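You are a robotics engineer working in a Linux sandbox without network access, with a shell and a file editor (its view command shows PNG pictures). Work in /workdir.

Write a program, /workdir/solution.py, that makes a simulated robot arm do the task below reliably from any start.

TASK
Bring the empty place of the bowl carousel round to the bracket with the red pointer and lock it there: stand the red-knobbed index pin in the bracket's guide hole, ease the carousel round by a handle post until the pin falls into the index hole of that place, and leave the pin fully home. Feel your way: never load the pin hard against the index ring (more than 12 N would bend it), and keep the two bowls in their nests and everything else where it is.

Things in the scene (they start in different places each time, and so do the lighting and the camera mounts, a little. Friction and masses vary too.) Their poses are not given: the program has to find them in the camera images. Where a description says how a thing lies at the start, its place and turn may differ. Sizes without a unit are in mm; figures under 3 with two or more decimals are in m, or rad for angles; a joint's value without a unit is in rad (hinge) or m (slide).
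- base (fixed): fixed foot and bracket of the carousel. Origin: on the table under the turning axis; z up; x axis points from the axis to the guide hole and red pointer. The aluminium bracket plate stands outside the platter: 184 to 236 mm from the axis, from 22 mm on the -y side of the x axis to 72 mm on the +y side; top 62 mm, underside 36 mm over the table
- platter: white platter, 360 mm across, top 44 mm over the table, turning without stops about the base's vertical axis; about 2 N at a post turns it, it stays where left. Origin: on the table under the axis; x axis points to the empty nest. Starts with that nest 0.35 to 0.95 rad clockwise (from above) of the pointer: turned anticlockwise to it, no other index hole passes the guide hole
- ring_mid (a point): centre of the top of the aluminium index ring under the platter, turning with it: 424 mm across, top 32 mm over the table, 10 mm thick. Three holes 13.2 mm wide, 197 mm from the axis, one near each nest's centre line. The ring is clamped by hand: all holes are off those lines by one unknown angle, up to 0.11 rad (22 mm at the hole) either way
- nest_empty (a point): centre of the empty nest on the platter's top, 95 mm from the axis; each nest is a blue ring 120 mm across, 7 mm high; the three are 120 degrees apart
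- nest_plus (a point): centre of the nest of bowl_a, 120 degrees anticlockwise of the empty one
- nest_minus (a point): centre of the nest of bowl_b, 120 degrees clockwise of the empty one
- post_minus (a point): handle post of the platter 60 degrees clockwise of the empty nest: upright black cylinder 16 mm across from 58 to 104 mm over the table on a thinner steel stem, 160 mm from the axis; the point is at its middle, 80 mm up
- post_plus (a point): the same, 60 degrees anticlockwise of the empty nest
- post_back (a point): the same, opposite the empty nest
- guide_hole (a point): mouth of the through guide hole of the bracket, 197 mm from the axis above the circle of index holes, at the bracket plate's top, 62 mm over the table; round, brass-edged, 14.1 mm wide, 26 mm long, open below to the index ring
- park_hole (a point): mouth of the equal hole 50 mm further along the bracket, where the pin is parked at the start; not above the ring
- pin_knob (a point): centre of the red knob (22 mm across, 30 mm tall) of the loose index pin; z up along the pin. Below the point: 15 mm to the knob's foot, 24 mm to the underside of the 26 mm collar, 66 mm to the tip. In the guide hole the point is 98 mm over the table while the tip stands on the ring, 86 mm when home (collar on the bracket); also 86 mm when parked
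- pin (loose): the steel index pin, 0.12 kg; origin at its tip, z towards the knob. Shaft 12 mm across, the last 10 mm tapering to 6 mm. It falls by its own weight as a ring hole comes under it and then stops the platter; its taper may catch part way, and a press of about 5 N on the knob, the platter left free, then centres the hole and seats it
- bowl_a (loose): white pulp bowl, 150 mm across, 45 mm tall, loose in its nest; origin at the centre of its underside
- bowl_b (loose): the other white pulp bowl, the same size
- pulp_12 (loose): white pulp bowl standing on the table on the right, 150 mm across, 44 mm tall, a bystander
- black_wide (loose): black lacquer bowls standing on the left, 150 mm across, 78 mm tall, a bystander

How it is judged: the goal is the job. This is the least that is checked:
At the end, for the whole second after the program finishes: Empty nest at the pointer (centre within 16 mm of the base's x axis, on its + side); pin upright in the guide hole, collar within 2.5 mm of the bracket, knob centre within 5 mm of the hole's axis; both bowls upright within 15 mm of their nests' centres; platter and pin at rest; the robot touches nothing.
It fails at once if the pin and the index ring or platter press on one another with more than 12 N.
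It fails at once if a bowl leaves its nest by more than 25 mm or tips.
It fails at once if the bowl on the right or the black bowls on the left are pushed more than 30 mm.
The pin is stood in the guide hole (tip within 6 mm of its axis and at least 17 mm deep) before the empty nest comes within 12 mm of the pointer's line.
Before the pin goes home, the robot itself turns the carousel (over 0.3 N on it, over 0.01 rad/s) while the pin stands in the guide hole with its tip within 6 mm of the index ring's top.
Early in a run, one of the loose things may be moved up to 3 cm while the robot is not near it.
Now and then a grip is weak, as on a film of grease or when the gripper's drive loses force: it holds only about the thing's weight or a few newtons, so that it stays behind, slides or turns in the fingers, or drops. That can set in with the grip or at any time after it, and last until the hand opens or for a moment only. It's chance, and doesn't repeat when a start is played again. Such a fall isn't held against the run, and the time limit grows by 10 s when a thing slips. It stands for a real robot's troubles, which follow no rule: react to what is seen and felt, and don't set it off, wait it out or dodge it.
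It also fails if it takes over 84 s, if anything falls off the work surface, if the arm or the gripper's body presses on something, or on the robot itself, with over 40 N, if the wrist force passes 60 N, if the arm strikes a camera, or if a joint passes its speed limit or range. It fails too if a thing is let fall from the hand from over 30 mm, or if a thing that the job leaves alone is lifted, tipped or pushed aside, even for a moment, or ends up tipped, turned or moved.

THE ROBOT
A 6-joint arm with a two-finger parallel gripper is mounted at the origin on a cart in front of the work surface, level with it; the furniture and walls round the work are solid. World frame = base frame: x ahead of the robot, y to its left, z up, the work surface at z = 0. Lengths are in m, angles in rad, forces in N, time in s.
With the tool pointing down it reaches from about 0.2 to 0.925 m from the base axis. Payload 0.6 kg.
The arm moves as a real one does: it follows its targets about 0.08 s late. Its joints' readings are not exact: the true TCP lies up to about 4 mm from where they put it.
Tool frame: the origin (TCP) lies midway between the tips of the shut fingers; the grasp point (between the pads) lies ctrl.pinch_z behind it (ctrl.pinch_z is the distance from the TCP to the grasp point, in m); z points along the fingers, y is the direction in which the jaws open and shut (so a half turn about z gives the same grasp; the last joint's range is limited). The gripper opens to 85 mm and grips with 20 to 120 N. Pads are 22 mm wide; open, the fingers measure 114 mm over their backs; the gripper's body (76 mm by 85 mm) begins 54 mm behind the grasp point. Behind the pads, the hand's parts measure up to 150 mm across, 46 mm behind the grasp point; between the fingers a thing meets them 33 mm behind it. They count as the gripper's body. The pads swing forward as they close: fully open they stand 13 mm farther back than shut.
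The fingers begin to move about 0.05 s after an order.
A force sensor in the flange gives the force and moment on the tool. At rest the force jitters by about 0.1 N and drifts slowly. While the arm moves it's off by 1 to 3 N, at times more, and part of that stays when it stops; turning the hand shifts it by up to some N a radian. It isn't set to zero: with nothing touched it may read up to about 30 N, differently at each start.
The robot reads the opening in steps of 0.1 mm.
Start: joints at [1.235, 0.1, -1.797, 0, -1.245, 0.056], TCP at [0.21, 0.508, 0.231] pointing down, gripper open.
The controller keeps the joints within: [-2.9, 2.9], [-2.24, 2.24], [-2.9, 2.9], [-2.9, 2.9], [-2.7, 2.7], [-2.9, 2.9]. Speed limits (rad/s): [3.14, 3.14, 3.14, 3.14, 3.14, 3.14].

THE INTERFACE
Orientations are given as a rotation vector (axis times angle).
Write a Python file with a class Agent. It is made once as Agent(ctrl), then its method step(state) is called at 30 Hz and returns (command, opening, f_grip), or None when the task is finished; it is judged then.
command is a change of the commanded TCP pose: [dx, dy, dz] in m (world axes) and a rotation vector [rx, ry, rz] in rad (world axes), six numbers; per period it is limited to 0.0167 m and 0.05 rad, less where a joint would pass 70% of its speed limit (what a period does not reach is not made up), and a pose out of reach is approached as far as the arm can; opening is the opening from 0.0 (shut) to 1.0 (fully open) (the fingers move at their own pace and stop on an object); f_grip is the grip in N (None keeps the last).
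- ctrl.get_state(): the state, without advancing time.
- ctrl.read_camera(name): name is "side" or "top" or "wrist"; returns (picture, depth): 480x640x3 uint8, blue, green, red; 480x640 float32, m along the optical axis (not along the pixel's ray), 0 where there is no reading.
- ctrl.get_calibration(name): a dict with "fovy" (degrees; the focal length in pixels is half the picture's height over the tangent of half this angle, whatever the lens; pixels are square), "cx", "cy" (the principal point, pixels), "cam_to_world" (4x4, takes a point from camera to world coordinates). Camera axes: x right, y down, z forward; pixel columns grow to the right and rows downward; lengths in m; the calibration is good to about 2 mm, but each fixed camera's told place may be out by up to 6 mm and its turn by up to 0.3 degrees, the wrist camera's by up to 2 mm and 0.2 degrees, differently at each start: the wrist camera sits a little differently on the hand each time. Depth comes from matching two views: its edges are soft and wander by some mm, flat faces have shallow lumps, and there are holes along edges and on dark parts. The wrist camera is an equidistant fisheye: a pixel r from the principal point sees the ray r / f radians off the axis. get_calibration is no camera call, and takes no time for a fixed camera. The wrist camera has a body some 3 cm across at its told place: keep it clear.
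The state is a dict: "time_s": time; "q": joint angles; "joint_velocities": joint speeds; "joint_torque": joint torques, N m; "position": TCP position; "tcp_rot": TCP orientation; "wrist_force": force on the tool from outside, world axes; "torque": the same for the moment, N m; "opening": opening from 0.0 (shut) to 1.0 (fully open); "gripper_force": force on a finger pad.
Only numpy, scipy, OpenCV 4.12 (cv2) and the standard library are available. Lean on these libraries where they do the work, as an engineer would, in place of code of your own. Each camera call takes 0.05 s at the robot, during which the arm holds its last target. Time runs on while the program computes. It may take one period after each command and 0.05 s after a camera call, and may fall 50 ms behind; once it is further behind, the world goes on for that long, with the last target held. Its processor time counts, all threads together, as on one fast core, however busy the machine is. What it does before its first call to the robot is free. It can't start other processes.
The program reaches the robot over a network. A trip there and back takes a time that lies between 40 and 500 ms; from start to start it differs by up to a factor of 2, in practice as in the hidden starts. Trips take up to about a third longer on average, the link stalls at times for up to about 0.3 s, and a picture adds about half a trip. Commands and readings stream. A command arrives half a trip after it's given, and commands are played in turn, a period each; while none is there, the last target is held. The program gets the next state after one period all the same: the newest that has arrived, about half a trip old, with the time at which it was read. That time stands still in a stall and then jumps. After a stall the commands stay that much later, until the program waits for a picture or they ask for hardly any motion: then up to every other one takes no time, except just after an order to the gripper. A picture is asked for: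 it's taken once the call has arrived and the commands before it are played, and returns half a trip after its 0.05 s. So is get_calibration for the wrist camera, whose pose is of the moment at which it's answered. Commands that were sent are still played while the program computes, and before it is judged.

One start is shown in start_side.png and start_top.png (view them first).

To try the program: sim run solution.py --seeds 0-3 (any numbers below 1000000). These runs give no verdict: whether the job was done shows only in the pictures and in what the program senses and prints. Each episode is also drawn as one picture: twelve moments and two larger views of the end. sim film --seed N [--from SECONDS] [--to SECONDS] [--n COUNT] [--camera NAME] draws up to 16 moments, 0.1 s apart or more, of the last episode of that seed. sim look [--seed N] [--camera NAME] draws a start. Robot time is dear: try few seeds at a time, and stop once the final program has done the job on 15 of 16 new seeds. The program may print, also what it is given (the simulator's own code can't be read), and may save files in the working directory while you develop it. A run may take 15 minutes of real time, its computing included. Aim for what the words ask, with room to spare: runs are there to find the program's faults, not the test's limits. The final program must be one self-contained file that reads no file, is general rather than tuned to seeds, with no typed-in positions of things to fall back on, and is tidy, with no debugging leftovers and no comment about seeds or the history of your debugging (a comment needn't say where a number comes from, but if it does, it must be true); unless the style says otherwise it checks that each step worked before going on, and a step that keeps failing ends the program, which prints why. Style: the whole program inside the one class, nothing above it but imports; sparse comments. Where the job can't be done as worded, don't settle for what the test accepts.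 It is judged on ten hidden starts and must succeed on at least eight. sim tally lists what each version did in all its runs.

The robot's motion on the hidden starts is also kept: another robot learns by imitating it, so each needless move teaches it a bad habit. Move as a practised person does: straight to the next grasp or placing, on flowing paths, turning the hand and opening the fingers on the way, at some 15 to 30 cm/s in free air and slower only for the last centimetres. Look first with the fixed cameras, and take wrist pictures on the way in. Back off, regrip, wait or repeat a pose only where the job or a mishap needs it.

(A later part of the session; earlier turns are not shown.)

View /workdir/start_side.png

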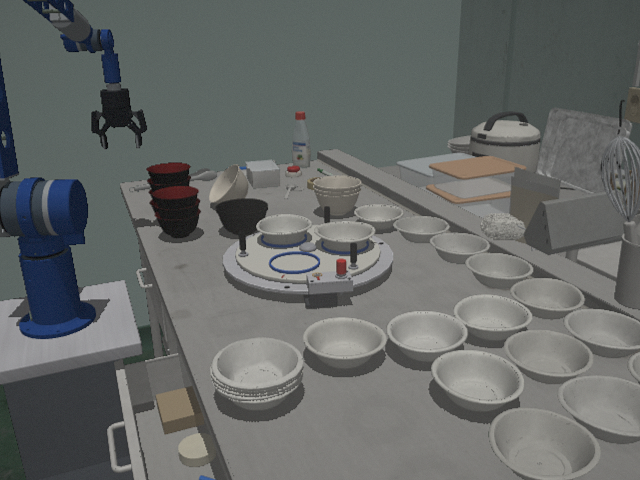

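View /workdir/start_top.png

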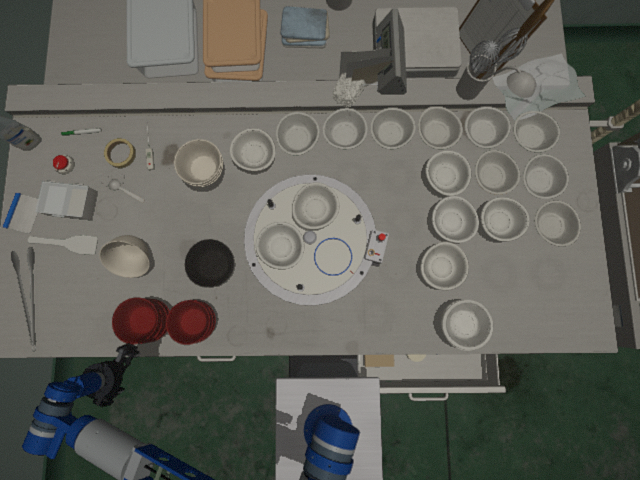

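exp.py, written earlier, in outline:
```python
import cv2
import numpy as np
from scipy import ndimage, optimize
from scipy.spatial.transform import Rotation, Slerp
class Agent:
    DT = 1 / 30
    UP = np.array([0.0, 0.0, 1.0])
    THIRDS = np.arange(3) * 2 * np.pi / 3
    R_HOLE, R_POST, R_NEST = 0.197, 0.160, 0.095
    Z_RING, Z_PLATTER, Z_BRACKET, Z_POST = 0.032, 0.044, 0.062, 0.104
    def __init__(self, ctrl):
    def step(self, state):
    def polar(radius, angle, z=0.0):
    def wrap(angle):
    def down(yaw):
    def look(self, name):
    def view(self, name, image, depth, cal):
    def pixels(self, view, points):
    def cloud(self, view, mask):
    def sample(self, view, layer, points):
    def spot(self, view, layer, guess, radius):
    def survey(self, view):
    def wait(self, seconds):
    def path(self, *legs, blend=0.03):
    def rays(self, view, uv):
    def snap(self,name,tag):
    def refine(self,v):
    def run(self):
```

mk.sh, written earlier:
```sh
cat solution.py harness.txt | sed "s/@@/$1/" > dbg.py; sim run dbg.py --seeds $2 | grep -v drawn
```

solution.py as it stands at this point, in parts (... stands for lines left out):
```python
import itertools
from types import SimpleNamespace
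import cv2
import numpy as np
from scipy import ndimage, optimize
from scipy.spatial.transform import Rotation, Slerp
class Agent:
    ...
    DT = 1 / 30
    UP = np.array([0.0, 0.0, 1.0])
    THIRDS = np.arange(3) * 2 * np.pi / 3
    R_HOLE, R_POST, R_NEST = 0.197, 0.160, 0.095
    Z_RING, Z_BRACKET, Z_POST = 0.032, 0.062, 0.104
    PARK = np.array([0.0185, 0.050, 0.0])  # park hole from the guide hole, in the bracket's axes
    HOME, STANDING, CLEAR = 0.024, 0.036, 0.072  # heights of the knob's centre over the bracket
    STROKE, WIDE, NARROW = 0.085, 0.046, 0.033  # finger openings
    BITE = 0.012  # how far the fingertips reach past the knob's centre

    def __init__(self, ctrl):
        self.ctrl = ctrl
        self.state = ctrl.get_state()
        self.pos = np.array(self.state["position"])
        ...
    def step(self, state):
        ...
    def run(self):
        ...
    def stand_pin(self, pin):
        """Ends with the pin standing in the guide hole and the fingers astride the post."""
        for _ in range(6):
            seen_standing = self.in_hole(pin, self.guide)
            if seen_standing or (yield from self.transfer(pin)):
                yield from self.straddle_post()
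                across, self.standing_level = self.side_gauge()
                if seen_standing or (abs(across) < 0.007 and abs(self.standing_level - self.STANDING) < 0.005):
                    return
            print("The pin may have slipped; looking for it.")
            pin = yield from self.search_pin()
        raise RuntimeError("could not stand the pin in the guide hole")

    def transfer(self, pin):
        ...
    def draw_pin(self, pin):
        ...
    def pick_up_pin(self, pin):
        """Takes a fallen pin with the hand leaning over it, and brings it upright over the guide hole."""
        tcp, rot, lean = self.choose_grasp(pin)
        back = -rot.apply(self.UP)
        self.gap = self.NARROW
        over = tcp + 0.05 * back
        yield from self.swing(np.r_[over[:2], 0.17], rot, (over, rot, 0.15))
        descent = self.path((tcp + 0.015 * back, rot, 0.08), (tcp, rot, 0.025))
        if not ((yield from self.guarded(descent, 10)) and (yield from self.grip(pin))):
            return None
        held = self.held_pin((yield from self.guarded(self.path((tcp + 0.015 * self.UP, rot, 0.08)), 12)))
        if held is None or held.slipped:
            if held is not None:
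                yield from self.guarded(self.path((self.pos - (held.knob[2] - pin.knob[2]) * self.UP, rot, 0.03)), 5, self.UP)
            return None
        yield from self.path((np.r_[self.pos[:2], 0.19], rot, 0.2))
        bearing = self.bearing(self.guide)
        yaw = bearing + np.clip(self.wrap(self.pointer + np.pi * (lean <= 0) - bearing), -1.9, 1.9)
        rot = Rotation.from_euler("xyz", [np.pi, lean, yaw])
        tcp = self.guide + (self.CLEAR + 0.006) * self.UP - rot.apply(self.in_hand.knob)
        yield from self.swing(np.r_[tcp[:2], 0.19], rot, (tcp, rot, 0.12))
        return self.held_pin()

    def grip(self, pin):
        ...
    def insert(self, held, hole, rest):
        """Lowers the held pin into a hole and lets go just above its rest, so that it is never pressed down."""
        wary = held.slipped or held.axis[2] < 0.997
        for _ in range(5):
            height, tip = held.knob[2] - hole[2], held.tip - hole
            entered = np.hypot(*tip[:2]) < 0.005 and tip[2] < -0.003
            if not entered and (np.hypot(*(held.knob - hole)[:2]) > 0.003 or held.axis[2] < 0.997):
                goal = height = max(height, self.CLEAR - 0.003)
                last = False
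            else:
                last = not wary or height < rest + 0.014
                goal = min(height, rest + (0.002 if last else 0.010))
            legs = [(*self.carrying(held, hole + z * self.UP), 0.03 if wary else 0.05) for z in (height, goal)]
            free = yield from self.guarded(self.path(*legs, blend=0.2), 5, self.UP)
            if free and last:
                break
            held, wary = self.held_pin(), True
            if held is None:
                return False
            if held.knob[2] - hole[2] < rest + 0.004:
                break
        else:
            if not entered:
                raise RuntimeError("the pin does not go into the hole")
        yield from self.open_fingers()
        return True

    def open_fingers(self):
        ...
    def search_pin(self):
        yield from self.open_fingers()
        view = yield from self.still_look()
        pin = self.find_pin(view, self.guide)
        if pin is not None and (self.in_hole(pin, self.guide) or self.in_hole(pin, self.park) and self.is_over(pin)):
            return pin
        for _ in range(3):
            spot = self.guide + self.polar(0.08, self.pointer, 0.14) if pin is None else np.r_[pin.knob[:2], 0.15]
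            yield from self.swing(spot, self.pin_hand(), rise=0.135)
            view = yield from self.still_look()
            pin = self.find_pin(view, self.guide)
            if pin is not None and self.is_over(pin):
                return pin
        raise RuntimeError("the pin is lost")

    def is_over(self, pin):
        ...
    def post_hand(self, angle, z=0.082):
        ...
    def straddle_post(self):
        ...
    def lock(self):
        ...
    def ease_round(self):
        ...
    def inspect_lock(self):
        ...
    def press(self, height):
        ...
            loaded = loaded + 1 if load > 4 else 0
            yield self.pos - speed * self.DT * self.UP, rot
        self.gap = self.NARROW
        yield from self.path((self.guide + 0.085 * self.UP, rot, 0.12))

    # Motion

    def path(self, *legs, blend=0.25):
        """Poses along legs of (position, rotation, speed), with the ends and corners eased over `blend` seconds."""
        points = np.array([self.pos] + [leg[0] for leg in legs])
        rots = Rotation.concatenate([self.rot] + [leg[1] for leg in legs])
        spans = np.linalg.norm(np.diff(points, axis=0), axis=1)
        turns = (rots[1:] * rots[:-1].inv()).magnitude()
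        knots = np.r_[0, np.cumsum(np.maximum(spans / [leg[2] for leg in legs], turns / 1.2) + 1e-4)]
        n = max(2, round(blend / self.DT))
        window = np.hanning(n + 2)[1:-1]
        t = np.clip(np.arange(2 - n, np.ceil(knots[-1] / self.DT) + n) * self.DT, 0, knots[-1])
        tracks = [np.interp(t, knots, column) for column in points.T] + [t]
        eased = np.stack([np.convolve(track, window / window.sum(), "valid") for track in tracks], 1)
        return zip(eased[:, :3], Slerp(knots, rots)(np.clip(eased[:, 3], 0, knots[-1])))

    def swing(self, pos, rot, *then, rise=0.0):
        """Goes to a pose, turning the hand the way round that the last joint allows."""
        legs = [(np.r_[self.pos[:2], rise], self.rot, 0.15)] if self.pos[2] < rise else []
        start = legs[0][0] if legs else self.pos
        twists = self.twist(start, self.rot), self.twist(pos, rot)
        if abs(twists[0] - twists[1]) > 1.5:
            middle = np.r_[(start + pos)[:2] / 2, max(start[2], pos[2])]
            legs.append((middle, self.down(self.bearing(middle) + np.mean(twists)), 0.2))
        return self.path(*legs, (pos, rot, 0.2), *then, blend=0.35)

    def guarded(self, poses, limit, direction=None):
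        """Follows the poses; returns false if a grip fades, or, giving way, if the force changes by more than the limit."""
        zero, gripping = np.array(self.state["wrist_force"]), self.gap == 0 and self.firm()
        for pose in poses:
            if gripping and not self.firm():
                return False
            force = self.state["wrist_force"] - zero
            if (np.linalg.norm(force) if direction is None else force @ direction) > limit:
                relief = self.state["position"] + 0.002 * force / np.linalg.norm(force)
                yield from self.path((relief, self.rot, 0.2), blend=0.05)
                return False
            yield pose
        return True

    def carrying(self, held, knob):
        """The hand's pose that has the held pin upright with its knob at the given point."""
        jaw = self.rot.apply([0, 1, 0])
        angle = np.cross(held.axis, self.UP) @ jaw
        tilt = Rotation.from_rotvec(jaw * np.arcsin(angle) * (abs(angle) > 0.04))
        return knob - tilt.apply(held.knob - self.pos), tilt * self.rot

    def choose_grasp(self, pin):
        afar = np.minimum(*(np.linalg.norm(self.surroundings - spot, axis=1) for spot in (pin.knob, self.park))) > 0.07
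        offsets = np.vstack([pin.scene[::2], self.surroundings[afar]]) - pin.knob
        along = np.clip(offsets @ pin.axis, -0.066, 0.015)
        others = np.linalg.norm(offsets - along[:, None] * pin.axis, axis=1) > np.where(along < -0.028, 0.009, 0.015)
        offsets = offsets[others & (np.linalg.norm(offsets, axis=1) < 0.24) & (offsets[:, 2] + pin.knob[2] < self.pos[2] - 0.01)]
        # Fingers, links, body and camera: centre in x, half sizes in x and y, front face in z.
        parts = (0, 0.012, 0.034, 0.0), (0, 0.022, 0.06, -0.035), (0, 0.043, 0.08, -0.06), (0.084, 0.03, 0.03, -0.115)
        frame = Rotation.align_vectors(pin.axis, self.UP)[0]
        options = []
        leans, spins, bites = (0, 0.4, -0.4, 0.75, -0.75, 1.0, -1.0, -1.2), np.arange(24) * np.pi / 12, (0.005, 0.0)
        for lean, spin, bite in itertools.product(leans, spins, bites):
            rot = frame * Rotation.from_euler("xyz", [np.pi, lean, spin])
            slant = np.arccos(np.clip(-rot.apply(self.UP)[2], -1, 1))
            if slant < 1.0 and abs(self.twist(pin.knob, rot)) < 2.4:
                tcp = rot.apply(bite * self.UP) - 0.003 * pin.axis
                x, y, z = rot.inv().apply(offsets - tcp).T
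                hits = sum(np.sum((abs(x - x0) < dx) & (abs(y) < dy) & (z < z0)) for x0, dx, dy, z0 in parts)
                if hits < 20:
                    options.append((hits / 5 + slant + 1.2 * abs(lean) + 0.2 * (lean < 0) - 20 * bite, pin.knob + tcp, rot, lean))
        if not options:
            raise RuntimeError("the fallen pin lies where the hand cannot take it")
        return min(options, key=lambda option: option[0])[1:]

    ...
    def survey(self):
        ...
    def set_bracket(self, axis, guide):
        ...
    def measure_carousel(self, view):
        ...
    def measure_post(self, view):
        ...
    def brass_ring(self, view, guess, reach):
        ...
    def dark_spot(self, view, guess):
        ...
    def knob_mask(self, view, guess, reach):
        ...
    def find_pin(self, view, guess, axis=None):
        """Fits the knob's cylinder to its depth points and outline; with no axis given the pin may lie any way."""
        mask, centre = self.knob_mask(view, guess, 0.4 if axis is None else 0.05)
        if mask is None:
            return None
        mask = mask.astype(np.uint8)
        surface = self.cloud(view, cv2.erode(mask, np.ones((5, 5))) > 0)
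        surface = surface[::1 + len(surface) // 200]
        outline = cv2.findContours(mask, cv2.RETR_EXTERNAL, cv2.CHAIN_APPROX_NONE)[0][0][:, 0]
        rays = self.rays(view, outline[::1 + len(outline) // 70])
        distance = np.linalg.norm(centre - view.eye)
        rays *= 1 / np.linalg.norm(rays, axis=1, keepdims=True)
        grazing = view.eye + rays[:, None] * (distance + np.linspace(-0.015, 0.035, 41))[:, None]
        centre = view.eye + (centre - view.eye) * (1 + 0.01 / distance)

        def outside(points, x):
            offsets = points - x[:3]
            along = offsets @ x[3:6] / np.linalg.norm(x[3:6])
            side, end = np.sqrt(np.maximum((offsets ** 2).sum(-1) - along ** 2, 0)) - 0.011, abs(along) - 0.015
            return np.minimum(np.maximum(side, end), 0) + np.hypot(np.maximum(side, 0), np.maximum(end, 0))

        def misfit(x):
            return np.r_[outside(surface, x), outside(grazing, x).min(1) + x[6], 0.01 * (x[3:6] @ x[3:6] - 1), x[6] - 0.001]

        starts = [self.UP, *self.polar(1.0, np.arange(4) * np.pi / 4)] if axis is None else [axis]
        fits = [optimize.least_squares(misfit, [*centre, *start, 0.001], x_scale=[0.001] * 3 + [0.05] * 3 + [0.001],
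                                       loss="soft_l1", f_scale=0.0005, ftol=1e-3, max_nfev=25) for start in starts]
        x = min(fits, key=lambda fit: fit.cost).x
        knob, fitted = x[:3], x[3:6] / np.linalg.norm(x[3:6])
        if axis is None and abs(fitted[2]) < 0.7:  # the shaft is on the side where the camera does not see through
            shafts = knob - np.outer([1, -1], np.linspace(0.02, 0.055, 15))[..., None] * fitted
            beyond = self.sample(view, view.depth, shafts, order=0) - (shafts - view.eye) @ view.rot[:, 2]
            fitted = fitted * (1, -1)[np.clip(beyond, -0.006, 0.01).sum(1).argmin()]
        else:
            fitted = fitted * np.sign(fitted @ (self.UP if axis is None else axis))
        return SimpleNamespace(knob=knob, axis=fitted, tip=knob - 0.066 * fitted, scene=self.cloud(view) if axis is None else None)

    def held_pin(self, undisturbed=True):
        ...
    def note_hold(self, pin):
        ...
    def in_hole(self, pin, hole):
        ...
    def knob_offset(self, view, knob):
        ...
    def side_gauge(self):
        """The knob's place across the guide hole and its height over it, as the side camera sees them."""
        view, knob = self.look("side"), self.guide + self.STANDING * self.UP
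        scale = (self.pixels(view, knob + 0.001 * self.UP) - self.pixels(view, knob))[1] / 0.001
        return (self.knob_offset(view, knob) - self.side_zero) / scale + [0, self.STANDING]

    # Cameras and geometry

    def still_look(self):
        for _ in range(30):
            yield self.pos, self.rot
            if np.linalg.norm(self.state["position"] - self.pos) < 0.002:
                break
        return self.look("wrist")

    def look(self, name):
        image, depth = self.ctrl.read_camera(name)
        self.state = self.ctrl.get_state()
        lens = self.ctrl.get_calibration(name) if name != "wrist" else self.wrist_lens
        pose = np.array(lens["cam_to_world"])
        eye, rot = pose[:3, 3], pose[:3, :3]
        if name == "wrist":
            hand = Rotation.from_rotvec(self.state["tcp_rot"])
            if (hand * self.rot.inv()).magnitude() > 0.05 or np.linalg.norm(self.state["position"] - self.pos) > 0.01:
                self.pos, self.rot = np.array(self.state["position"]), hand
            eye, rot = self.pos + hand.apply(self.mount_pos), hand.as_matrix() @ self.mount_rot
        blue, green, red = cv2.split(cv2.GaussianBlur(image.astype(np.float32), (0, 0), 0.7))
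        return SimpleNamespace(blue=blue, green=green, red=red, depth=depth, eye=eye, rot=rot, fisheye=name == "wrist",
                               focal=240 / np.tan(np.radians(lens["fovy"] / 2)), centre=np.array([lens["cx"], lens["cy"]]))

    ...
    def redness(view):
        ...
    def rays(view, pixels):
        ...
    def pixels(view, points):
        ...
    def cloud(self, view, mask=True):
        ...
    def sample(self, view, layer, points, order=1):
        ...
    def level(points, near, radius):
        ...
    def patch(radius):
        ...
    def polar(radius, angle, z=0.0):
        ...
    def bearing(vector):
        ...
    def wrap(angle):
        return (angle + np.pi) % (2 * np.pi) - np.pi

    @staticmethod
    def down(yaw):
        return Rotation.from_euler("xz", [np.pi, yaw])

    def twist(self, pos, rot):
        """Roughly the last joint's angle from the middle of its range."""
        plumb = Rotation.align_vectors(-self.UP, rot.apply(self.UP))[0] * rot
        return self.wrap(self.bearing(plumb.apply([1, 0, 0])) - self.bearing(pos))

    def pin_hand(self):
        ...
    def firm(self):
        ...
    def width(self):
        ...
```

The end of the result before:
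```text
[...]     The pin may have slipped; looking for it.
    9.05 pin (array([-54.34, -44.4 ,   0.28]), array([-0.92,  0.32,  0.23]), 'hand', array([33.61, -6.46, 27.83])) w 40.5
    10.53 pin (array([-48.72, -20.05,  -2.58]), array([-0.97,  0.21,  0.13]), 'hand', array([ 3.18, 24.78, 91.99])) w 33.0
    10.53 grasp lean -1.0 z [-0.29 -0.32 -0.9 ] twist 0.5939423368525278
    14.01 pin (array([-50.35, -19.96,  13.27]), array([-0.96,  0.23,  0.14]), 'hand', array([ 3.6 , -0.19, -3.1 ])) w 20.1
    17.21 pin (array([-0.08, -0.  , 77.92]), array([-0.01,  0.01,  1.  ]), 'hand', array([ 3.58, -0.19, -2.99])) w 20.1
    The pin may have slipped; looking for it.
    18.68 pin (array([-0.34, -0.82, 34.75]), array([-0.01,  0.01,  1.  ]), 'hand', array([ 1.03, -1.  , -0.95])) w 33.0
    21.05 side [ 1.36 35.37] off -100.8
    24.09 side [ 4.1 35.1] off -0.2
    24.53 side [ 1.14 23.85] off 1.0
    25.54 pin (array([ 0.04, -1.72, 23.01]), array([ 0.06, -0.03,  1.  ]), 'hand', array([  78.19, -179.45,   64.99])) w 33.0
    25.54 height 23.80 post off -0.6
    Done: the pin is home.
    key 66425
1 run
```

```bash
cd /workdir; sh mk.sh "('place',(.27,-.13,0),(-.3,.95,0),0)" 10 | tail -5; cat > t7.py <<'E'
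import pickle,numpy as np,itertools
from solution import Agent,Rotation
from exp import Agent as E
np.set_printoptions(precision=2,suppress=True,linewidth=170)
e=E.__new__(E)
d=pickle.load(open('data/f_14660.pkl','rb')); v,st,_,_=d['p1']
P=e.cloud(v,v['depth']<.16); T=Rotation.from_rotvec(st['tcp_rot']).inv().apply(P-st['position'])*1e3
T=T[(T[:,0]<60)&(T[:,0]>-30)&(abs(T[:,1])<85)]
for z in range(0,-90,-6):
    q=T[(T[:,2]<z)&(T[:,2]>z-6)]
    if len(q)>20: print(z,np.percentile(abs(q[:,1]),98).round(),np.percentile(q[:,0],95).round())
pin,sur,park,pos=pickle.load(open('data/scene.pkl','rb'))
a=Agent.__new__(Agent)
offsets=pin.scene[::2]-pin.knob
along = np.clip(offsets @ pin.axis, -0.066, 0.015)
others = np.linalg.norm(offsets - along[:, None] * pin.axis, axis=1) > np.where(along < -0.028, 0.009, 0.015)
offsets = offsets[others & (np.linalg.norm(offsets, axis=1) < 0.24) & (offsets[:, 2] + pin.knob[2] < pos[2] - 0.01)]
parts = (0, 0.012, 0.034, 0.0), (0, 0.022, 0.06, -0.035), (0, 0.043, 0.08, -0.06), (0.084, 0.03, 0.03, -0.115)
frame = Rotation.align_vectors(pin.axis, a.UP)[0]
for lean,spin,bite in itertools.product((.75,-.75,1,-1,-1.2),np.arange(24)*np.pi/12,(0,)):
    rot = frame * Rotation.from_euler("xyz", [np.pi, lean, spin]); slant=np.arccos(-rot.apply(a.UP)[2])
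    if slant<1:
        tcp = rot.apply(bite * a.UP) - 0.003 * pin.axis
        x, y, z = rot.inv().apply(offsets - tcp).T
        print(lean,round(spin,2),round(slant,2),round(a.twist(pin.knob,rot),2),[int(np.sum((abs(x - x0) < dx) & (abs(y) < dy) & (z < z0))) for x0, dx, dy, z0 in parts])
E
python3 t7.py
```

```text
    10.84 pin (array([  24.3 , -110.64,  -49.68]), array([-0.27,  0.96, -0.06]), 'hand', array([60.28, 11.49, 29.73])) w 41.8
    12.76 pin (array([  22.99, -111.46,  -50.58]), array([-0.26,  0.96, -0.08]), 'hand', array([  0.95,  -1.23, 141.99])) w 33.0
    Stopped: the fallen pin lies where the hand cannot take it
    key 35296
1 run
0 83.0 58.0
-6 31.0 10.0
-12 35.0 10.0
-18 31.0 10.0
-24 45.0 10.0
-30 52.0 10.0
-36 49.0 10.0
-42 56.0 12.0
-48 53.0 12.0
-54 50.0 11.0
-60 54.0 12.0
-66 56.0 16.0
-72 57.0 16.0
-78 59.0 16.0
-84 61.0 16.0
0.75 2.36 0.94 2.83 [1175, 4293, 10062, 0]
0.75 2.62 0.9 2.94 [405, 2566, 7529, 0]
0.75 2.88 0.92 3.04 [228, 1500, 5536, 0]
0.75 3.14 0.99 -3.13 [334, 1034, 4561, 0]
-0.75 0.0 0.99 0.01 [334, 1034, 4561, 2259]
-0.75 5.5 0.94 -0.31 [1175, 4293, 10062, 3618]
-0.75 5.76 0.9 -0.2 [405, 2566, 7529, 3115]
-0.75 6.02 0.92 -0.1 [228, 1500, 5536, 2513]
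1 2.09 0.85 2.81 [1316, 4072, 7541, 0]
1 2.36 0.71 2.88 [443, 2365, 3965, 0]
1 2.62 0.65 2.94 [111, 826, 1565, 1]
1 2.88 0.68 3.01 [38, 22, 288, 4]
1 3.14 0.79 3.08 [183, 10, 345, 3]
1 3.4 0.95 -3.13 [379, 558, 1379, 6]
-1 0.0 0.79 -0.06 [183, 10, 345, 2781]
-1 0.26 0.95 0.01 [379, 558, 1379, 2128]
-1 5.24 0.85 -0.34 [1316, 4072, 7541, 2609]
-1 5.5 0.71 -0.26 [443, 2365, 3965, 2120]
-1 5.76 0.65 -0.2 [111, 826, 1565, 2374]
-1 6.02 0.68 -0.13 [38, 22, 288, 2385]
-1.2 0.0 0.65 -0.11 [165, 1, 33, 417]
-1.2 0.26 0.85 -0.07 [344, 322, 552, 406]
-1.2 4.97 0.94 -0.32 [2016, 4876, 9610, 1647]
-1.2 5.24 0.72 -0.27 [804, 2975, 5205, 49]
-1.2 5.5 0.54 -0.23 [214, 1519, 2407, 176]
-1.2 5.76 0.45 -0.19 [35, 74, 121, 155]
-1.2 6.02 0.5 -0.15 [2, 2, 21, 43]
```

```bash
cd /workdir; python3 - <<'E'
s=open('solution.py').read()
def rep(a,b,n=1):
    global s
    assert s.count(a)==n,(a,s.count(a))
    s=s.replace(a,b)
rep("(0, 0.012, 0.034, 0.0), (0, 0.022, 0.06, -0.035), (0, 0.043, 0.08, -0.06), (0.084, 0.03, 0.03, -0.115)","(0, 0.012, 0.033, 0.0), (0, 0.014, 0.055, -0.022), (0, 0.042, 0.064, -0.066), (0.084, 0.024, 0.024, -0.12)")
rep("1.0, -1.0, -1.2)","1.0, -1.0, -1.2, -1.35)")
rep("np.arange(24) * np.pi / 12","np.arange(36) * np.pi / 18")
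open('solution.py','w').write(s)
E
sh mk.sh "('place',(.27,-.13,0),(-.3,.95,0),0)" 10;  sh mk.sh "('place',(.27,.03,0),(1,-.2,0),0)" 15
```

```text
seed 10: ran (14.3 s, 0.52 s of it while the program computed)
  peaks (forces smoothed over 0.04 s; joint_speed as a share of its limit): {'wrist_N': 2.72, 'joint_speed': 0.26}
  printed:
    4.32 turn top 127.4 wrist 127.8 shift [-3.43 -4.69 -3.41] ptr -132
    4.32 pin (array([18.1 , 50.25, 23.6 ]), array([0.02, 0.01, 1.  ]), 'hand', array([-4.97,  2.63, 59.8 ])) w 46.0
    7.07 pin (array([17.95, 50.14, 72.43]), array([-0.01, -0.02,  1.  ]), 'hand', array([  0.11,  -0.15, -12.43])) w 20.9
    The pin may have slipped; looking for it.
    10.85 pin (array([  24.21, -110.27,  -49.79]), array([-0.27,  0.96, -0.07]), 'hand', array([60.5 , 11.82, 29.71])) w 42.9
    12.74 pin (array([  22.98, -111.27,  -50.63]), array([-0.25,  0.97, -0.06]), 'hand', array([  0.81,  -1.37, 142.04])) w 33.0
    Stopped: the fallen pin lies where the hand cannot take it
    key 35296
1 run
seed 15: ran (13.86 s, 0.53 s of it while the program computed)
  peaks (forces smoothed over 0.04 s; joint_speed as a share of its limit): {'wrist_N': 3.2, 'joint_speed': 0.48}
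  printed:
    3.80 turn top 120.0 wrist 120.4 shift [-2.11 -5.09 -1.47] ptr -139
    3.80 pin (array([18.33, 49.89, 23.64]), array([0., 0., 1.]), 'hand', array([-4.08,  3.8 , 57.83])) w 46.0
    6.03 pin (array([17.78, 49.89, 72.8 ]), array([-0.01, -0.  ,  1.  ]), 'hand', array([  0.51,  -0.19, -12.8 ])) w 20.8
    The pin may have slipped; looking for it.
    9.46 pin None w 33.0
    11.20 pin (array([161.48,  16.17, -50.37]), array([ 0.95, -0.3 , -0.07]), 'hand', array([-70.81,  43.44, 190.37])) w 33.0
    12.28 pin (array([159.19,  17.79, -49.92]), array([ 0.95, -0.31, -0.04]), 'hand', array([  2.71,   0.72, 139.38])) w 33.0
    Stopped: the fallen pin lies where the hand cannot take it
    key 22328
1 run
```

```bash
cd /workdir; cat > t7.py <<'E'
import pickle,numpy as np,itertools
from solution import Agent,Rotation
np.set_printoptions(precision=2,suppress=True,linewidth=170)
pin,sur,park,pos=pickle.load(open('data/scene.pkl','rb'))
a=Agent.__new__(Agent)
afar = np.minimum(*(np.linalg.norm(sur - spot, axis=1) for spot in (pin.knob, park))) > 0.07
res=[]
for offsets in (pin.scene[::2]-pin.knob,sur[afar]-pin.knob):
  along = np.clip(offsets @ pin.axis, -0.066, 0.015)
  others = np.linalg.norm(offsets - along[:, None] * pin.axis, axis=1) > np.where(along < -0.028, 0.009, 0.015)
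  offsets = offsets[others & (np.linalg.norm(offsets, axis=1) < 0.24) & (offsets[:, 2] + pin.knob[2] < pos[2] - 0.01)]
  parts = (0, 0.012, 0.033, 0.0), (0, 0.014, 0.055, -0.022), (0, 0.042, 0.064, -0.066), (0.084, 0.024, 0.024, -0.12)
  frame = Rotation.align_vectors(pin.axis, a.UP)[0]
  for lean,spin,bite in itertools.product((.75,-.75,1,-1,-1.2,-1.35),np.arange(36)*np.pi/18,(0,)):
    rot = frame * Rotation.from_euler("xyz", [np.pi, lean, spin]); slant=np.arccos(-rot.apply(a.UP)[2])
    if slant<1 and abs(rot.apply([0,1,0])[2])<.2:
        tcp = rot.apply(bite * a.UP) - 0.003 * pin.axis
        x, y, z = rot.inv().apply(offsets - tcp).T
        print(lean,round(spin,2),round(slant,2),round(a.twist(pin.knob,rot),2),[int(np.sum((abs(x - x0) < dx) & (abs(y) < dy) & (z < z0))) for x0, dx, dy, z0 in parts])
  print()
E
python3 t7.py
```

View /workdir/pics/w_22328.png

```text
0.75 0.35 0.87 0.89 [1, 4, 30, 0]
0.75 0.52 0.87 0.96 [16, 4, 25, 0]
-0.75 3.49 0.87 -2.25 [1, 4, 30, 0]
-0.75 3.67 0.87 -2.18 [16, 4, 25, 0]
1 0.35 0.62 0.9 [2, 8, 21, 0]
1 0.52 0.63 0.95 [2, 8, 23, 0]
-1 3.49 0.62 -2.24 [2, 8, 21, 0]
-1 3.67 0.63 -2.19 [2, 8, 23, 0]
-1.2 3.49 0.42 -2.24 [4, 11, 44, 1]
-1.2 3.67 0.43 -2.21 [5, 15, 49, 0]
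-1.35 3.49 0.27 -2.23 [12, 20, 47, 0]
-1.35 3.67 0.29 -2.22 [9, 18, 50, 0]

0.75 0.35 0.87 0.89 [0, 0, 0, 0]
0.75 0.52 0.87 0.96 [0, 0, 0, 0]
-0.75 3.49 0.87 -2.25 [0, 0, 0, 0]
-0.75 3.67 0.87 -2.18 [0, 0, 0, 0]
1 0.35 0.62 0.9 [0, 0, 0, 0]
1 0.52 0.63 0.95 [0, 0, 0, 0]
-1 3.49 0.62 -2.24 [0, 0, 0, 0]
-1 3.67 0.63 -2.19 [0, 0, 0, 0]
-1.2 3.49 0.42 -2.24 [0, 0, 0, 0]
-1.2 3.67 0.43 -2.21 [0, 0, 0, 0]
-1.35 3.49 0.27 -2.23 [0, 0, 0, 0]
-1.35 3.67 0.29 -2.22 [0, 0, 0, 0]
```

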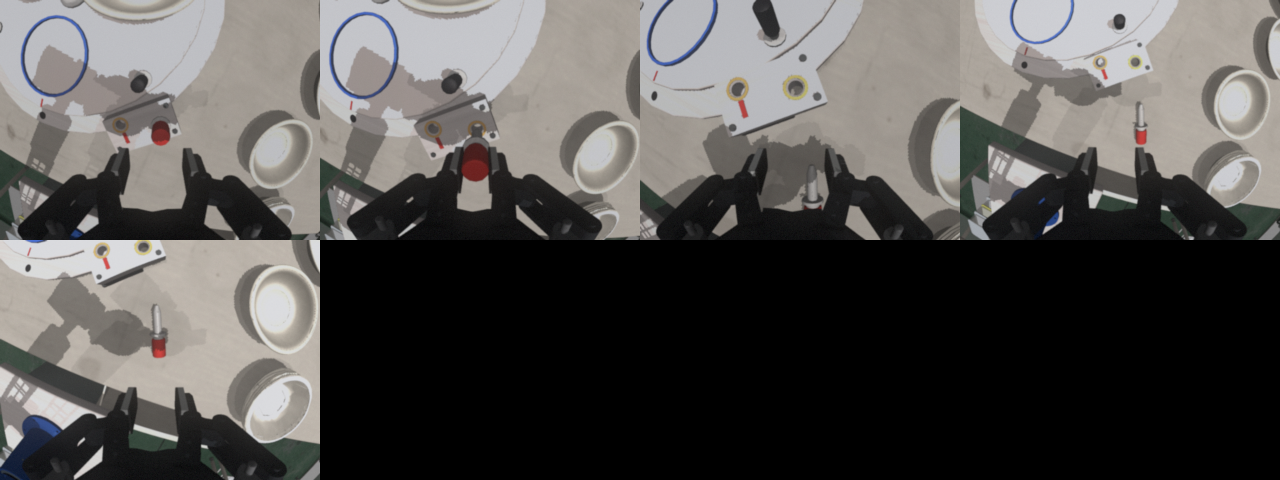

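```bash
cd /workdir; python3 - <<'E'
s=open('solution.py').read()
def rep(a,b,n=1):
    global s
    assert s.count(a)==n,(a,s.count(a))
    s=s.replace(a,b)
rep("scene=self.cloud(view) if axis is None else None)","view=view)")
rep('''        afar = np''','''        smooth = cv2.morphologyEx(pin.view.depth, cv2.MORPH_GRADIENT, np.ones((3, 3))) < 0.012
        afar = np''')
rep("pin.scene[::2]","self.cloud(pin.view, smooth)[::2]")
rep("tip=knob - 0.066 * fitted","tip=knob - self.SHANK * fitted")
rep("offsets @ pin.axis, -0.066,","offsets @ pin.axis, -self.SHANK,")
rep("    STROKE, WIDE","    SHANK = 0.066  # from the knob's centre to the tip\n    STROKE, WIDE")
open('solution.py','w').write(s)
E
sh mk.sh "('place',(.27,-.13,0),(-.3,.95,0),0)" 10;  sh mk.sh "('place',(.27,.03,0),(1,-.2,0),0)" 15
```

```text
seed 10: ran (33.47 s, 0.64 s of it while the program computed)
  peaks (forces smoothed over 0.04 s; joint_speed as a share of its limit): {'wrist_N': 7.47, 'joint_speed': 0.58}
  printed:
    4.32 turn top 127.4 wrist 127.8 shift [-3.43 -4.69 -3.41] ptr -132
    4.32 pin (array([18.1 , 50.25, 23.6 ]), array([0.02, 0.01, 1.  ]), 'hand', array([-4.97,  2.63, 59.8 ])) w 46.0
    7.05 pin (array([17.99, 50.12, 72.46]), array([-0.  ,  0.01,  1.  ]), 'hand', array([  0.06,  -0.16, -12.46])) w 20.9
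    The pin may have slipped; looking for it.
    10.84 pin (array([  24.3 , -110.64,  -49.68]), array([-0.27,  0.96, -0.06]), 'hand', array([60.28, 11.49, 29.73])) w 41.8
    12.69 pin (array([  23.08, -111.4 ,  -50.53]), array([-0.26,  0.96, -0.06]), 'hand', array([  0.88,  -1.14, 141.94])) w 33.0
    12.69 grasp lean -1.35 z [-0.19  0.23 -0.95] twist -0.1739393072353579
    17.10 pin (array([  23.41, -112.08,  -34.54]), array([-0.22,  0.97, -0.06]), 'hand', array([ 1.94,  0.02, -1.41])) w 20.3
    20.80 pin (array([ 0.08, -0.03, 77.74]), array([-0.  ,  0.03,  1.  ]), 'hand', array([ 1.67, -0.01, -1.43])) w 20.3
    21.63 GUARD ['run']
    21.84 pin (array([-1.94,  0.85, 57.55]), array([0.03, 0.02, 1.  ]), 'hand', array([ 1.83, -0.03, -1.44])) w 20.3
    22.65 pin (array([ 0.08,  0.05, 45.98]), array([0.05, 0.02, 1.  ]), 'hand', array([ 1.8 ,  0.02, -1.51])) w 20.3
    The pin may have slipped; looking for it.
    23.57 pin (array([-0.11,  0.15, 35.98]), array([ 0.06, -0.02,  1.  ]), 'hand', array([-0.12,  0.17, -0.86])) w 33.0
    25.94 side [ 2.66 32.1 ] off -136.3
    29.63 side [ 2.91 32.03] off -0.2
    30.09 side [ 0.91 22.35] off 1.0
    30.54 side [-0.15 21.81] off 2.2
    31.02 side [-0.46 21.86] off 3.4
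    32.02 pin (array([ 0.49,  0.88, 23.09]), array([0., 0., 1.]), 'hand', array([  76.53, -179.04,   64.91])) w 33.0
    32.02 height 23.78 post off 0.4
    Done: the pin is home.
    key 35296
1 run
seed 15: ran (50.91 s, 1.9 s of it while the program computed)
  peaks (forces smoothed over 0.04 s; joint_speed as a share of its limit): {'wrist_N': 14.49, 'joint_speed': 0.61}
  printed:
    3.83 turn top 120.0 wrist 120.3 shift [-2.38 -5.18 -1.48] ptr -139
    3.83 pin (array([18.27, 49.98, 23.9 ]), array([0.01, 0.01, 1.  ]), 'hand', array([-4.3 ,  3.85, 57.58])) w 46.0
    6.03 pin (array([17.48, 50.24, 72.58]), array([ 0.  , -0.01,  1.  ]), 'hand', array([  0.84,  -0.03, -12.58])) w 20.8
    The pin may have slipped; looking for it.
    9.46 pin None w 33.0
    11.20 pin (array([159.88,  17.49, -50.2 ]), array([ 0.95, -0.31, -0.08]), 'hand', array([-68.84,  44.12, 190.2 ])) w 33.0
    12.25 pin (array([157.61,  18.65, -49.91]), array([ 0.95, -0.32, -0.04]), 'hand', array([  2.53,   0.3 , 139.39])) w 33.0
    12.25 grasp lean 0.75 z [ 0.69  0.32 -0.65] twist 0.8761688655230104
    16.46 pin (array([154.72,  19.3 , -35.27]), array([ 0.95, -0.3 , -0.04]), 'hand', array([-0.4 , -0.3 ,  0.28])) w 20.2
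    17.02 GUARD ['run']
    The pin may have slipped; looking for it.
    17.40 pin (array([157.2 ,  17.55, -49.85]), array([ 0.94, -0.33, -0.06]), 'hand', array([-11.1 ,   0.31,   4.73])) w 33.0
    19.45 pin (array([162.61,  18.31, -50.02]), array([ 0.94, -0.34, -0.06]), 'hand', array([ -4.81,   2.59, 139.5 ])) w 33.0
    19.45 grasp lean 0.75 z [ 0.71  0.3  -0.64] twist 0.8789093475507617
    23.69 pin (array([157.46,  19.6 , -35.25]), array([ 0.95, -0.3 , -0.03]), 'hand', array([ 1.12, -0.51,  2.03])) w 20.1
    The pin may have slipped; looking for it.
    24.81 pin (array([157.67,  19.4 , -50.02]), array([ 0.96, -0.28, -0.07]), 'hand', array([ 0.96, -0.63,  1.84])) w 33.0
    27.00 pin (array([162.6 ,  18.97, -50.43]), array([ 0.95, -0.31, -0.07]), 'hand', array([ -4.78,   1.3 , 139.91])) w 33.0
    27.00 grasp lean 1.0 z [ 0.53  0.28 -0.8 ] twist 0.9051584552690821
    31.03 pin (array([158.16,  20.  , -37.67]), array([ 0.95, -0.31,  0.  ]), 'hand', array([-0.23, -0.25,  2.91])) w 19.7
    The pin may have slipped; looking for it.
    32.08 pin (array([158.48,  20.02, -50.01]), array([ 0.95, -0.3 , -0.05]), 'hand', array([-0.22, -0.16,  2.39])) w 33.0
    34.00 pin (array([162.81,  19.49, -50.51]), array([ 0.95, -0.32, -0.03]), 'hand', array([ -4.25,   1.  , 140.  ])) w 33.0
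    34.00 grasp lean 0.75 z [ 0.68  0.32 -0.66] twist 0.8912430605711252
    38.62 pin (array([157.75,  20.91, -35.33]), array([ 0.96, -0.29, -0.05]), 'hand', array([ 1.53, -0.28,  1.65])) w 20.1
    The pin may have slipped; looking for it.
    39.77 pin (array([157.82,  20.69, -50.02]), array([ 0.96, -0.28, -0.06]), 'hand', array([ 1.81, -0.49,  1.24])) w 33.0
    41.89 pin (array([162.37,  20.6 , -50.39]), array([ 0.95, -0.31, -0.06]), 'hand', array([ -4.3 ,   1.49, 139.88])) w 33.0
    41.89 grasp lean 0.75 z [ 0.69  0.34 -0.64] twist 0.8960887056528746
    46.17 pin (array([157.69,  21.76, -35.41]), array([ 0.96, -0.28, -0.06]), 'hand', array([ 1.  , -0.34,  1.52])) w 20.2
    The pin may have slipped; looking for it.
    47.29 pin (array([157.76,  21.66, -50.07]), array([ 0.96, -0.28, -0.06]), 'hand', array([ 1.18, -0.43,  1.25])) w 33.0
    49.42 pin (array([162.74,  21.19, -50.41]), array([ 0.96, -0.29, -0.04]), 'hand', array([ -4.84,   1.29, 139.89])) w 33.0
    Stopped: could not stand the pin in the guide hole
    key 22328
1 run
```

```bash
cd /workdir; python3 - <<'E'
s=open('solution.py').read()
def rep(a,b,n=1):
    global s
    assert s.count(a)==n,(a,s.count(a))
    s=s.replace(a,b)
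rep('''        over = tcp + 0.05 * back
        yield from self.swing(np.r_[over[:2], 0.17], rot, (over, rot, 0.15))
        descent = self.path((tcp + 0.015 * back, rot, 0.08), (tcp, rot, 0.025))
''','''        over = tcp + 0.04 * back
        yield from self.swing(np.r_[over[:2], 0.17], rot, (over, rot, 0.15))
        nearer = self.find_pin((yield from self.still_look()), pin.knob, pin.axis)
        if nearer is None or np.linalg.norm(nearer.knob - pin.knob) > 0.012:
            return None
        tcp, pin = tcp + nearer.knob - pin.knob, nearer
        descent = self.path((tcp + 0.02 * back, rot, 0.08), (tcp, rot, 0.03))
''')
open('solution.py','w').write(s)
h=open('harness.txt').read()
h=h.replace("s.P('height %.2f'","s.P('height %.2f'").replace("s.post_locked)*160)); return h","""s.post_locked)*160))
        if s.FAULT[0]=='press' and 'q' not in s.t0: s.t0['q']=1; s.knob_seen=s.knob_seen+.003*s.UP; return h+.003
        return h""")
open('harness.txt','w').write(h)
E
sh mk.sh "('place',(.27,.03,0),(1,-.2,0),0)" 15; sh mk.sh "('press',0,0,0)" 16
```

```text
seed 15: ran (24.52 s, 0.53 s of it while the program computed)
  peaks (forces smoothed over 0.04 s; joint_speed as a share of its limit): {'wrist_N': 15.8, 'joint_speed': 0.66}
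  printed:
    3.80 turn top 120.0 wrist 120.4 shift [-2.11 -5.09 -1.47] ptr -139
    3.80 pin (array([18.33, 49.89, 23.64]), array([0., 0., 1.]), 'hand', array([-4.08,  3.8 , 57.83])) w 46.0
    6.04 pin (array([17.85, 49.87, 72.71]), array([-0.,  0.,  1.]), 'hand', array([  0.44,  -0.19, -12.71])) w 20.8
    The pin may have slipped; looking for it.
    9.45 pin None w 33.0
    11.12 pin (array([162.25,  15.59, -50.41]), array([ 0.95, -0.31, -0.06]), 'hand', array([-71.72,  43.16, 190.41])) w 33.0
    12.16 pin (array([159.34,  17.41, -49.83]), array([ 0.95, -0.31, -0.03]), 'hand', array([  3.36,   0.7 , 139.29])) w 33.0
    12.16 grasp lean 0.75 z [ 0.68  0.33 -0.66] twist 0.8863776114069832
    14.52 pin (array([157.04,  17.44, -49.94]), array([ 0.95, -0.31, -0.05]), 'hand', array([-0.72, -0.67, 39.56])) w 33.0
    16.54 pin (array([156.89,  17.15, -35.23]), array([ 0.95, -0.3 , -0.04]), 'hand', array([-2.25, -0.3 , -1.96])) w 20.3
    20.89 pin (array([ 4.28, -0.77, 77.74]), array([-0.02, -0.09,  1.  ]), 'hand', array([-2.23, -0.3 , -2.09])) w 20.3
    21.37 pin (array([ 0.08,  0.01, 77.8 ]), array([ 0.03, -0.09,  1.  ]), 'hand', array([-2.21, -0.28, -2.18])) w 20.3
    21.71 pin (array([-0.06,  0.07, 77.7 ]), array([ 0.04, -0.09,  1.  ]), 'hand', array([-2.16, -0.35, -2.09])) w 20.3
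    22.07 pin (array([-0. , -0.2, 77.6]), array([ 0.03, -0.07,  1.  ]), 'hand', array([-2.15, -0.16, -1.97])) w 21.2
    22.61 GUARD ['run']
    22.74 pin (array([-0.56,  1.29, 68.33]), array([ 0.02, -0.08,  1.  ]), 'hand', array([ 2.67, -0.19,  2.57])) w 19.9
    23.12 pin (array([-0.04,  0.04, 68.91]), array([ 0.02, -0.07,  1.  ]), 'hand', array([ 2.72, -0.23,  2.66])) w 19.9
    Stopped: the pin does not go into the hole
    key 22328
1 run
seed 16: ran (23.86 s, 0.4 s of it while the program computed)
  peaks (forces smoothed over 0.04 s; joint_speed as a share of its limit): {'wrist_N': 6.65, 'joint_speed': 0.36}
  printed:
    3.85 turn top 85.6 wrist 86.0 shift [-0.36  2.71 -1.59] ptr -132
    3.85 pin (array([17.98, 50.26, 23.85]), array([0., 0., 1.]), 'hand', array([ 1.11, -2.49, 57.75])) w 46.0
    6.13 pin (array([17.88, 50.05, 72.41]), array([ 0., -0.,  1.]), 'hand', array([  0.03,  -0.23, -12.41])) w 20.8
    7.07 pin (array([ 0.12,  0.04, 72.02]), array([-0.01, -0.01,  1.  ]), 'hand', array([ -0.08,  -0.15, -12.43])) w 20.8
    10.38 side [-0.13 36.19] off -94.5
    13.48 side [ 3.7  35.65] off -0.2
    13.91 side [-0.66 23.78] off 1.0
    14.81 pin (array([-0.04, -0.78, 22.48]), array([ 0.03, -0.01,  1.  ]), 'hand', array([  84.07, -181.72,   65.52])) w 33.0
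    14.81 height 23.97 post off -0.3
    The pin caught part way; pressing it home.
    14.81 press
    22.21 pressed
    22.42 pin (array([ 1.53, -1.23, 23.33]), array([-0.03,  0.01,  1.  ]), 'hand', array([-1.86, -0.62, 61.67])) w 33.0
    22.42 height 24.02 post off -0.3
    Done: the pin is home.
    key 59546
1 run
```

```bash
cd /workdir; python3 - <<'E'
s=open('solution.py').read()
def rep(a,b,n=1):
    global s
    assert s.count(a)==n,(a,s.count(a))
    s=s.replace(a,b)
def between(a,b,new):
    global s
    i=s.index(a); j=s.index(b,i); s=s[:i]+new+s[j:]
between("        jaw = self.rot.apply([0, 1, 0])","        return knob - tilt",'''        jaw = self.rot.apply([0, 1, 0])
        axis = held.axis - (held.axis @ jaw) * jaw  # the pads hold the pin square to the jaws
        tilt = Rotation.align_vectors(self.UP, axis)[0] if np.hypot(*axis[:2]) > 0.045 else Rotation.identity()
''')
between("    def still_look(self)","    def look(self",'''    def still_look(self):
        yield from self.settle()
        return self.look("wrist")

''')
rep('''            if (hand * self.rot.inv()).magnitude() > 0.05 or np.linalg.norm(self.state["position"] - self.pos) > 0.01:
                self.pos, self.rot = np.array(self.state["position"]), hand
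''','')
rep('''    def guarded(self''','''    def settle(self):
        """Waits for the arm to arrive; if it stays short, goes on from where it is."""
        start = self.state["time_s"]
        while self.state["time_s"] < start + 1.2:
            yield self.pos, self.rot
            hand = Rotation.from_rotvec(self.state["tcp_rot"])
            if np.linalg.norm(self.state["position"] - self.pos) < 0.002 and (hand * self.rot.inv()).magnitude() < 0.01:
                return
        self.pos, self.rot = np.array(self.state["position"]), hand

    def guarded(self''')
rep("def path(self, *legs, blend=0.25):","def path(self, *legs, blend=0.25, spin=1.2):")
rep("turns / 1.2)","turns / spin)")
rep("*then, blend=0.35)","*then, blend=0.35, spin=1.2 if self.upright(self.rot) and self.upright(rot) else 0.8)")
rep('''    def twist(self''','''    def upright(self, rot):
        return rot.apply(self.UP)[2] < -0.99

    def twist(self''')
rep('''        if pin is not None and (self.in_hole(pin, self.guide) or self.in_hole(pin, self.park) and self.is_over(pin)):
            return pin
''','''        if pin is not None and self.upright(self.rot):
            if self.in_hole(pin, self.guide) or (self.in_hole(pin, self.park) and self.is_over(pin)):
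                return pin
''')
rep('''(tcp, rot, 0.12))
        return self.held_pin()''','''(tcp, rot, 0.12))
        yield from self.settle()
        return self.held_pin()''')
rep("        for _ in range(5):\n            height, tip","        for _ in range(6):\n            height, tip")
open('solution.py','w').write(s)
E
sh mk.sh "('place',(.27,.03,0),(1,-.2,0),0)" 15; sh mk.sh "('none',0,0,0)" 20-25 | grep -v " pin (a"
```

```text
seed 15: ran (35.56 s, 0.76 s of it while the program computed)
  peaks (forces smoothed over 0.04 s; joint_speed as a share of its limit): {'wrist_N': 4.16, 'joint_speed': 0.53}
  printed:
    3.80 turn top 120.0 wrist 120.4 shift [-2.11 -5.09 -1.47] ptr -139
    3.80 pin (array([18.33, 49.89, 23.64]), array([0., 0., 1.]), 'hand', array([-4.08,  3.8 , 57.83])) w 46.0
    6.05 pin (array([17.76, 49.97, 72.77]), array([-0.  , -0.01,  1.  ]), 'hand', array([  0.56,  -0.13, -12.77])) w 20.8
    The pin may have slipped; looking for it.
    9.46 pin None w 33.0
    11.30 pin (array([161.71,  16.02, -50.25]), array([ 0.95, -0.3 , -0.08]), 'hand', array([-71.08,  43.38, 190.25])) w 33.0
    12.35 pin (array([159.31,  17.3 , -49.87]), array([ 0.95, -0.31, -0.03]), 'hand', array([  2.7 ,   0.37, 139.33])) w 33.0
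    12.35 grasp lean 0.75 z [ 0.67  0.33 -0.66] twist 0.8852655393688069
    15.04 pin (array([156.9 ,  17.36, -50.07]), array([ 0.96, -0.29, -0.04]), 'hand', array([-0.7 , -0.68, 39.7 ])) w 33.0
    17.06 pin (array([156.77,  17.14, -35.06]), array([ 0.95, -0.3 , -0.04]), 'hand', array([-2.02, -0.24, -2.15])) w 20.3
    22.66 pin (array([-0.01,  0.04, 78.05]), array([-0.02, -0.03,  1.  ]), 'hand', array([-2.04, -0.29, -2.19])) w 20.3
    The pin may have slipped; looking for it.
    24.00 pin (array([-0.86,  0.23, 36.57]), array([0.01, 0.02, 1.  ]), 'hand', array([-1.59, -0.81, -0.65])) w 33.0
    28.32 pin (array([ 1.45, -0.06, 35.52]), array([0., 0., 1.]), 'hand', array([-2.27,  0.54, 53.95])) w 33.0
    29.87 side [ 0.2  34.65] off -128.9
    33.23 side [ 0.06 24.1 ] off -0.2
    34.11 pin (array([ 0.5 , -1.76, 23.02]), array([-0.03,  0.  ,  1.  ]), 'hand', array([  67.57, -174.66,   64.98])) w 33.0
    34.11 height 24.00 post off -1.8
    Done: the pin is home.
    key 22328
1 run
seed 20: ran (16.57 s, 0.27 s of it while the program computed)
  peaks (forces smoothed over 0.04 s; joint_speed as a share of its limit): {'wrist_N': 4.79, 'joint_speed': 0.33}
  printed:
    4.53 turn top 126.8 wrist 127.2 shift [-1.14  4.75 -2.08] ptr -117
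    10.72 side [-0.43 34.96] off -135.7
    14.22 side [-0.46 21.97] off -0.2
    15.16 height 24.02 post off -1.7
    Done: the pin is home.
    key 114241
seed 21: ran (16.55 s, 0.35 s of it while the program computed)
  peaks (forces smoothed over 0.04 s; joint_speed as a share of its limit): {'wrist_N': 4.19, 'joint_speed': 0.35}
  printed:
    4.11 turn top 141.7 wrist 142.6 shift [-5.27 -7.53 -2.42] ptr -130
    10.46 side [ 1.6  34.84] off -151.1
    14.16 side [ 0.03 22.89] off -0.2
    15.12 height 23.95 post off -1.7
    Done: the pin is home.
    key 67465
seed 22: ran (20.27 s, 0.37 s of it while the program computed)
  peaks (forces smoothed over 0.04 s; joint_speed as a share of its limit): {'wrist_N': 3.96, 'joint_speed': 0.34}
  printed:
    4.47 turn top 87.0 wrist 87.5 shift [-0.45 -0.57 -3.6 ] ptr -119
    6.78 GUARD ['run']
    The grip is not sound; putting the pin back.
    The pin may have slipped; looking for it.
    14.83 side [-0.17 35.74] off -96.0
    17.86 side [-1.06 23.81] off -0.2
    18.85 height 23.94 post off -1.2
    Done: the pin is home.
    key 43614
seed 23: ran (16.24 s, 0.28 s of it while the program computed)
  peaks (forces smoothed over 0.04 s; joint_speed as a share of its limit): {'wrist_N': 4.36, 'joint_speed': 0.36}
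  printed:
    4.04 turn top 102.7 wrist 102.5 shift [-3.11  1.26 -1.07] ptr -136
    10.42 side [ 0.38 36.09] off -111.0
    13.85 side [ 1.17 24.13] off -0.2
    14.82 height 24.18 post off -1.1
    Done: the pin is home.
    key 138732
seed 24: ran (16.07 s, 0.33 s of it while the program computed)
  peaks (forces smoothed over 0.04 s; joint_speed as a share of its limit): {'wrist_N': 6.88, 'joint_speed': 0.32}
  printed:
    4.16 turn top 134.7 wrist 135.2 shift [ 4.02 -8.59 -3.2 ] ptr -125
    10.10 side [-0.21 34.18] off -143.7
    13.68 side [-0.92 22.19] off -0.2
    14.63 height 23.97 post off -2.7
    Done: the pin is home.
    key 18295
seed 25: ran (16.12 s, 0.23 s of it while the program computed)
  peaks (forces smoothed over 0.04 s; joint_speed as a share of its limit): {'wrist_N': 4.31, 'joint_speed': 0.35}
  printed:
    4.11 turn top 89.7 wrist 89.7 shift [ 0.95  1.24 -2.08] ptr -131
    10.80 side [-0.6 34. ] off -98.2
    13.82 side [ 0.42 22.15] off -0.2
    14.71 height 23.88 post off -1.4
    Done: the pin is home.
    key 10183
6 run
```

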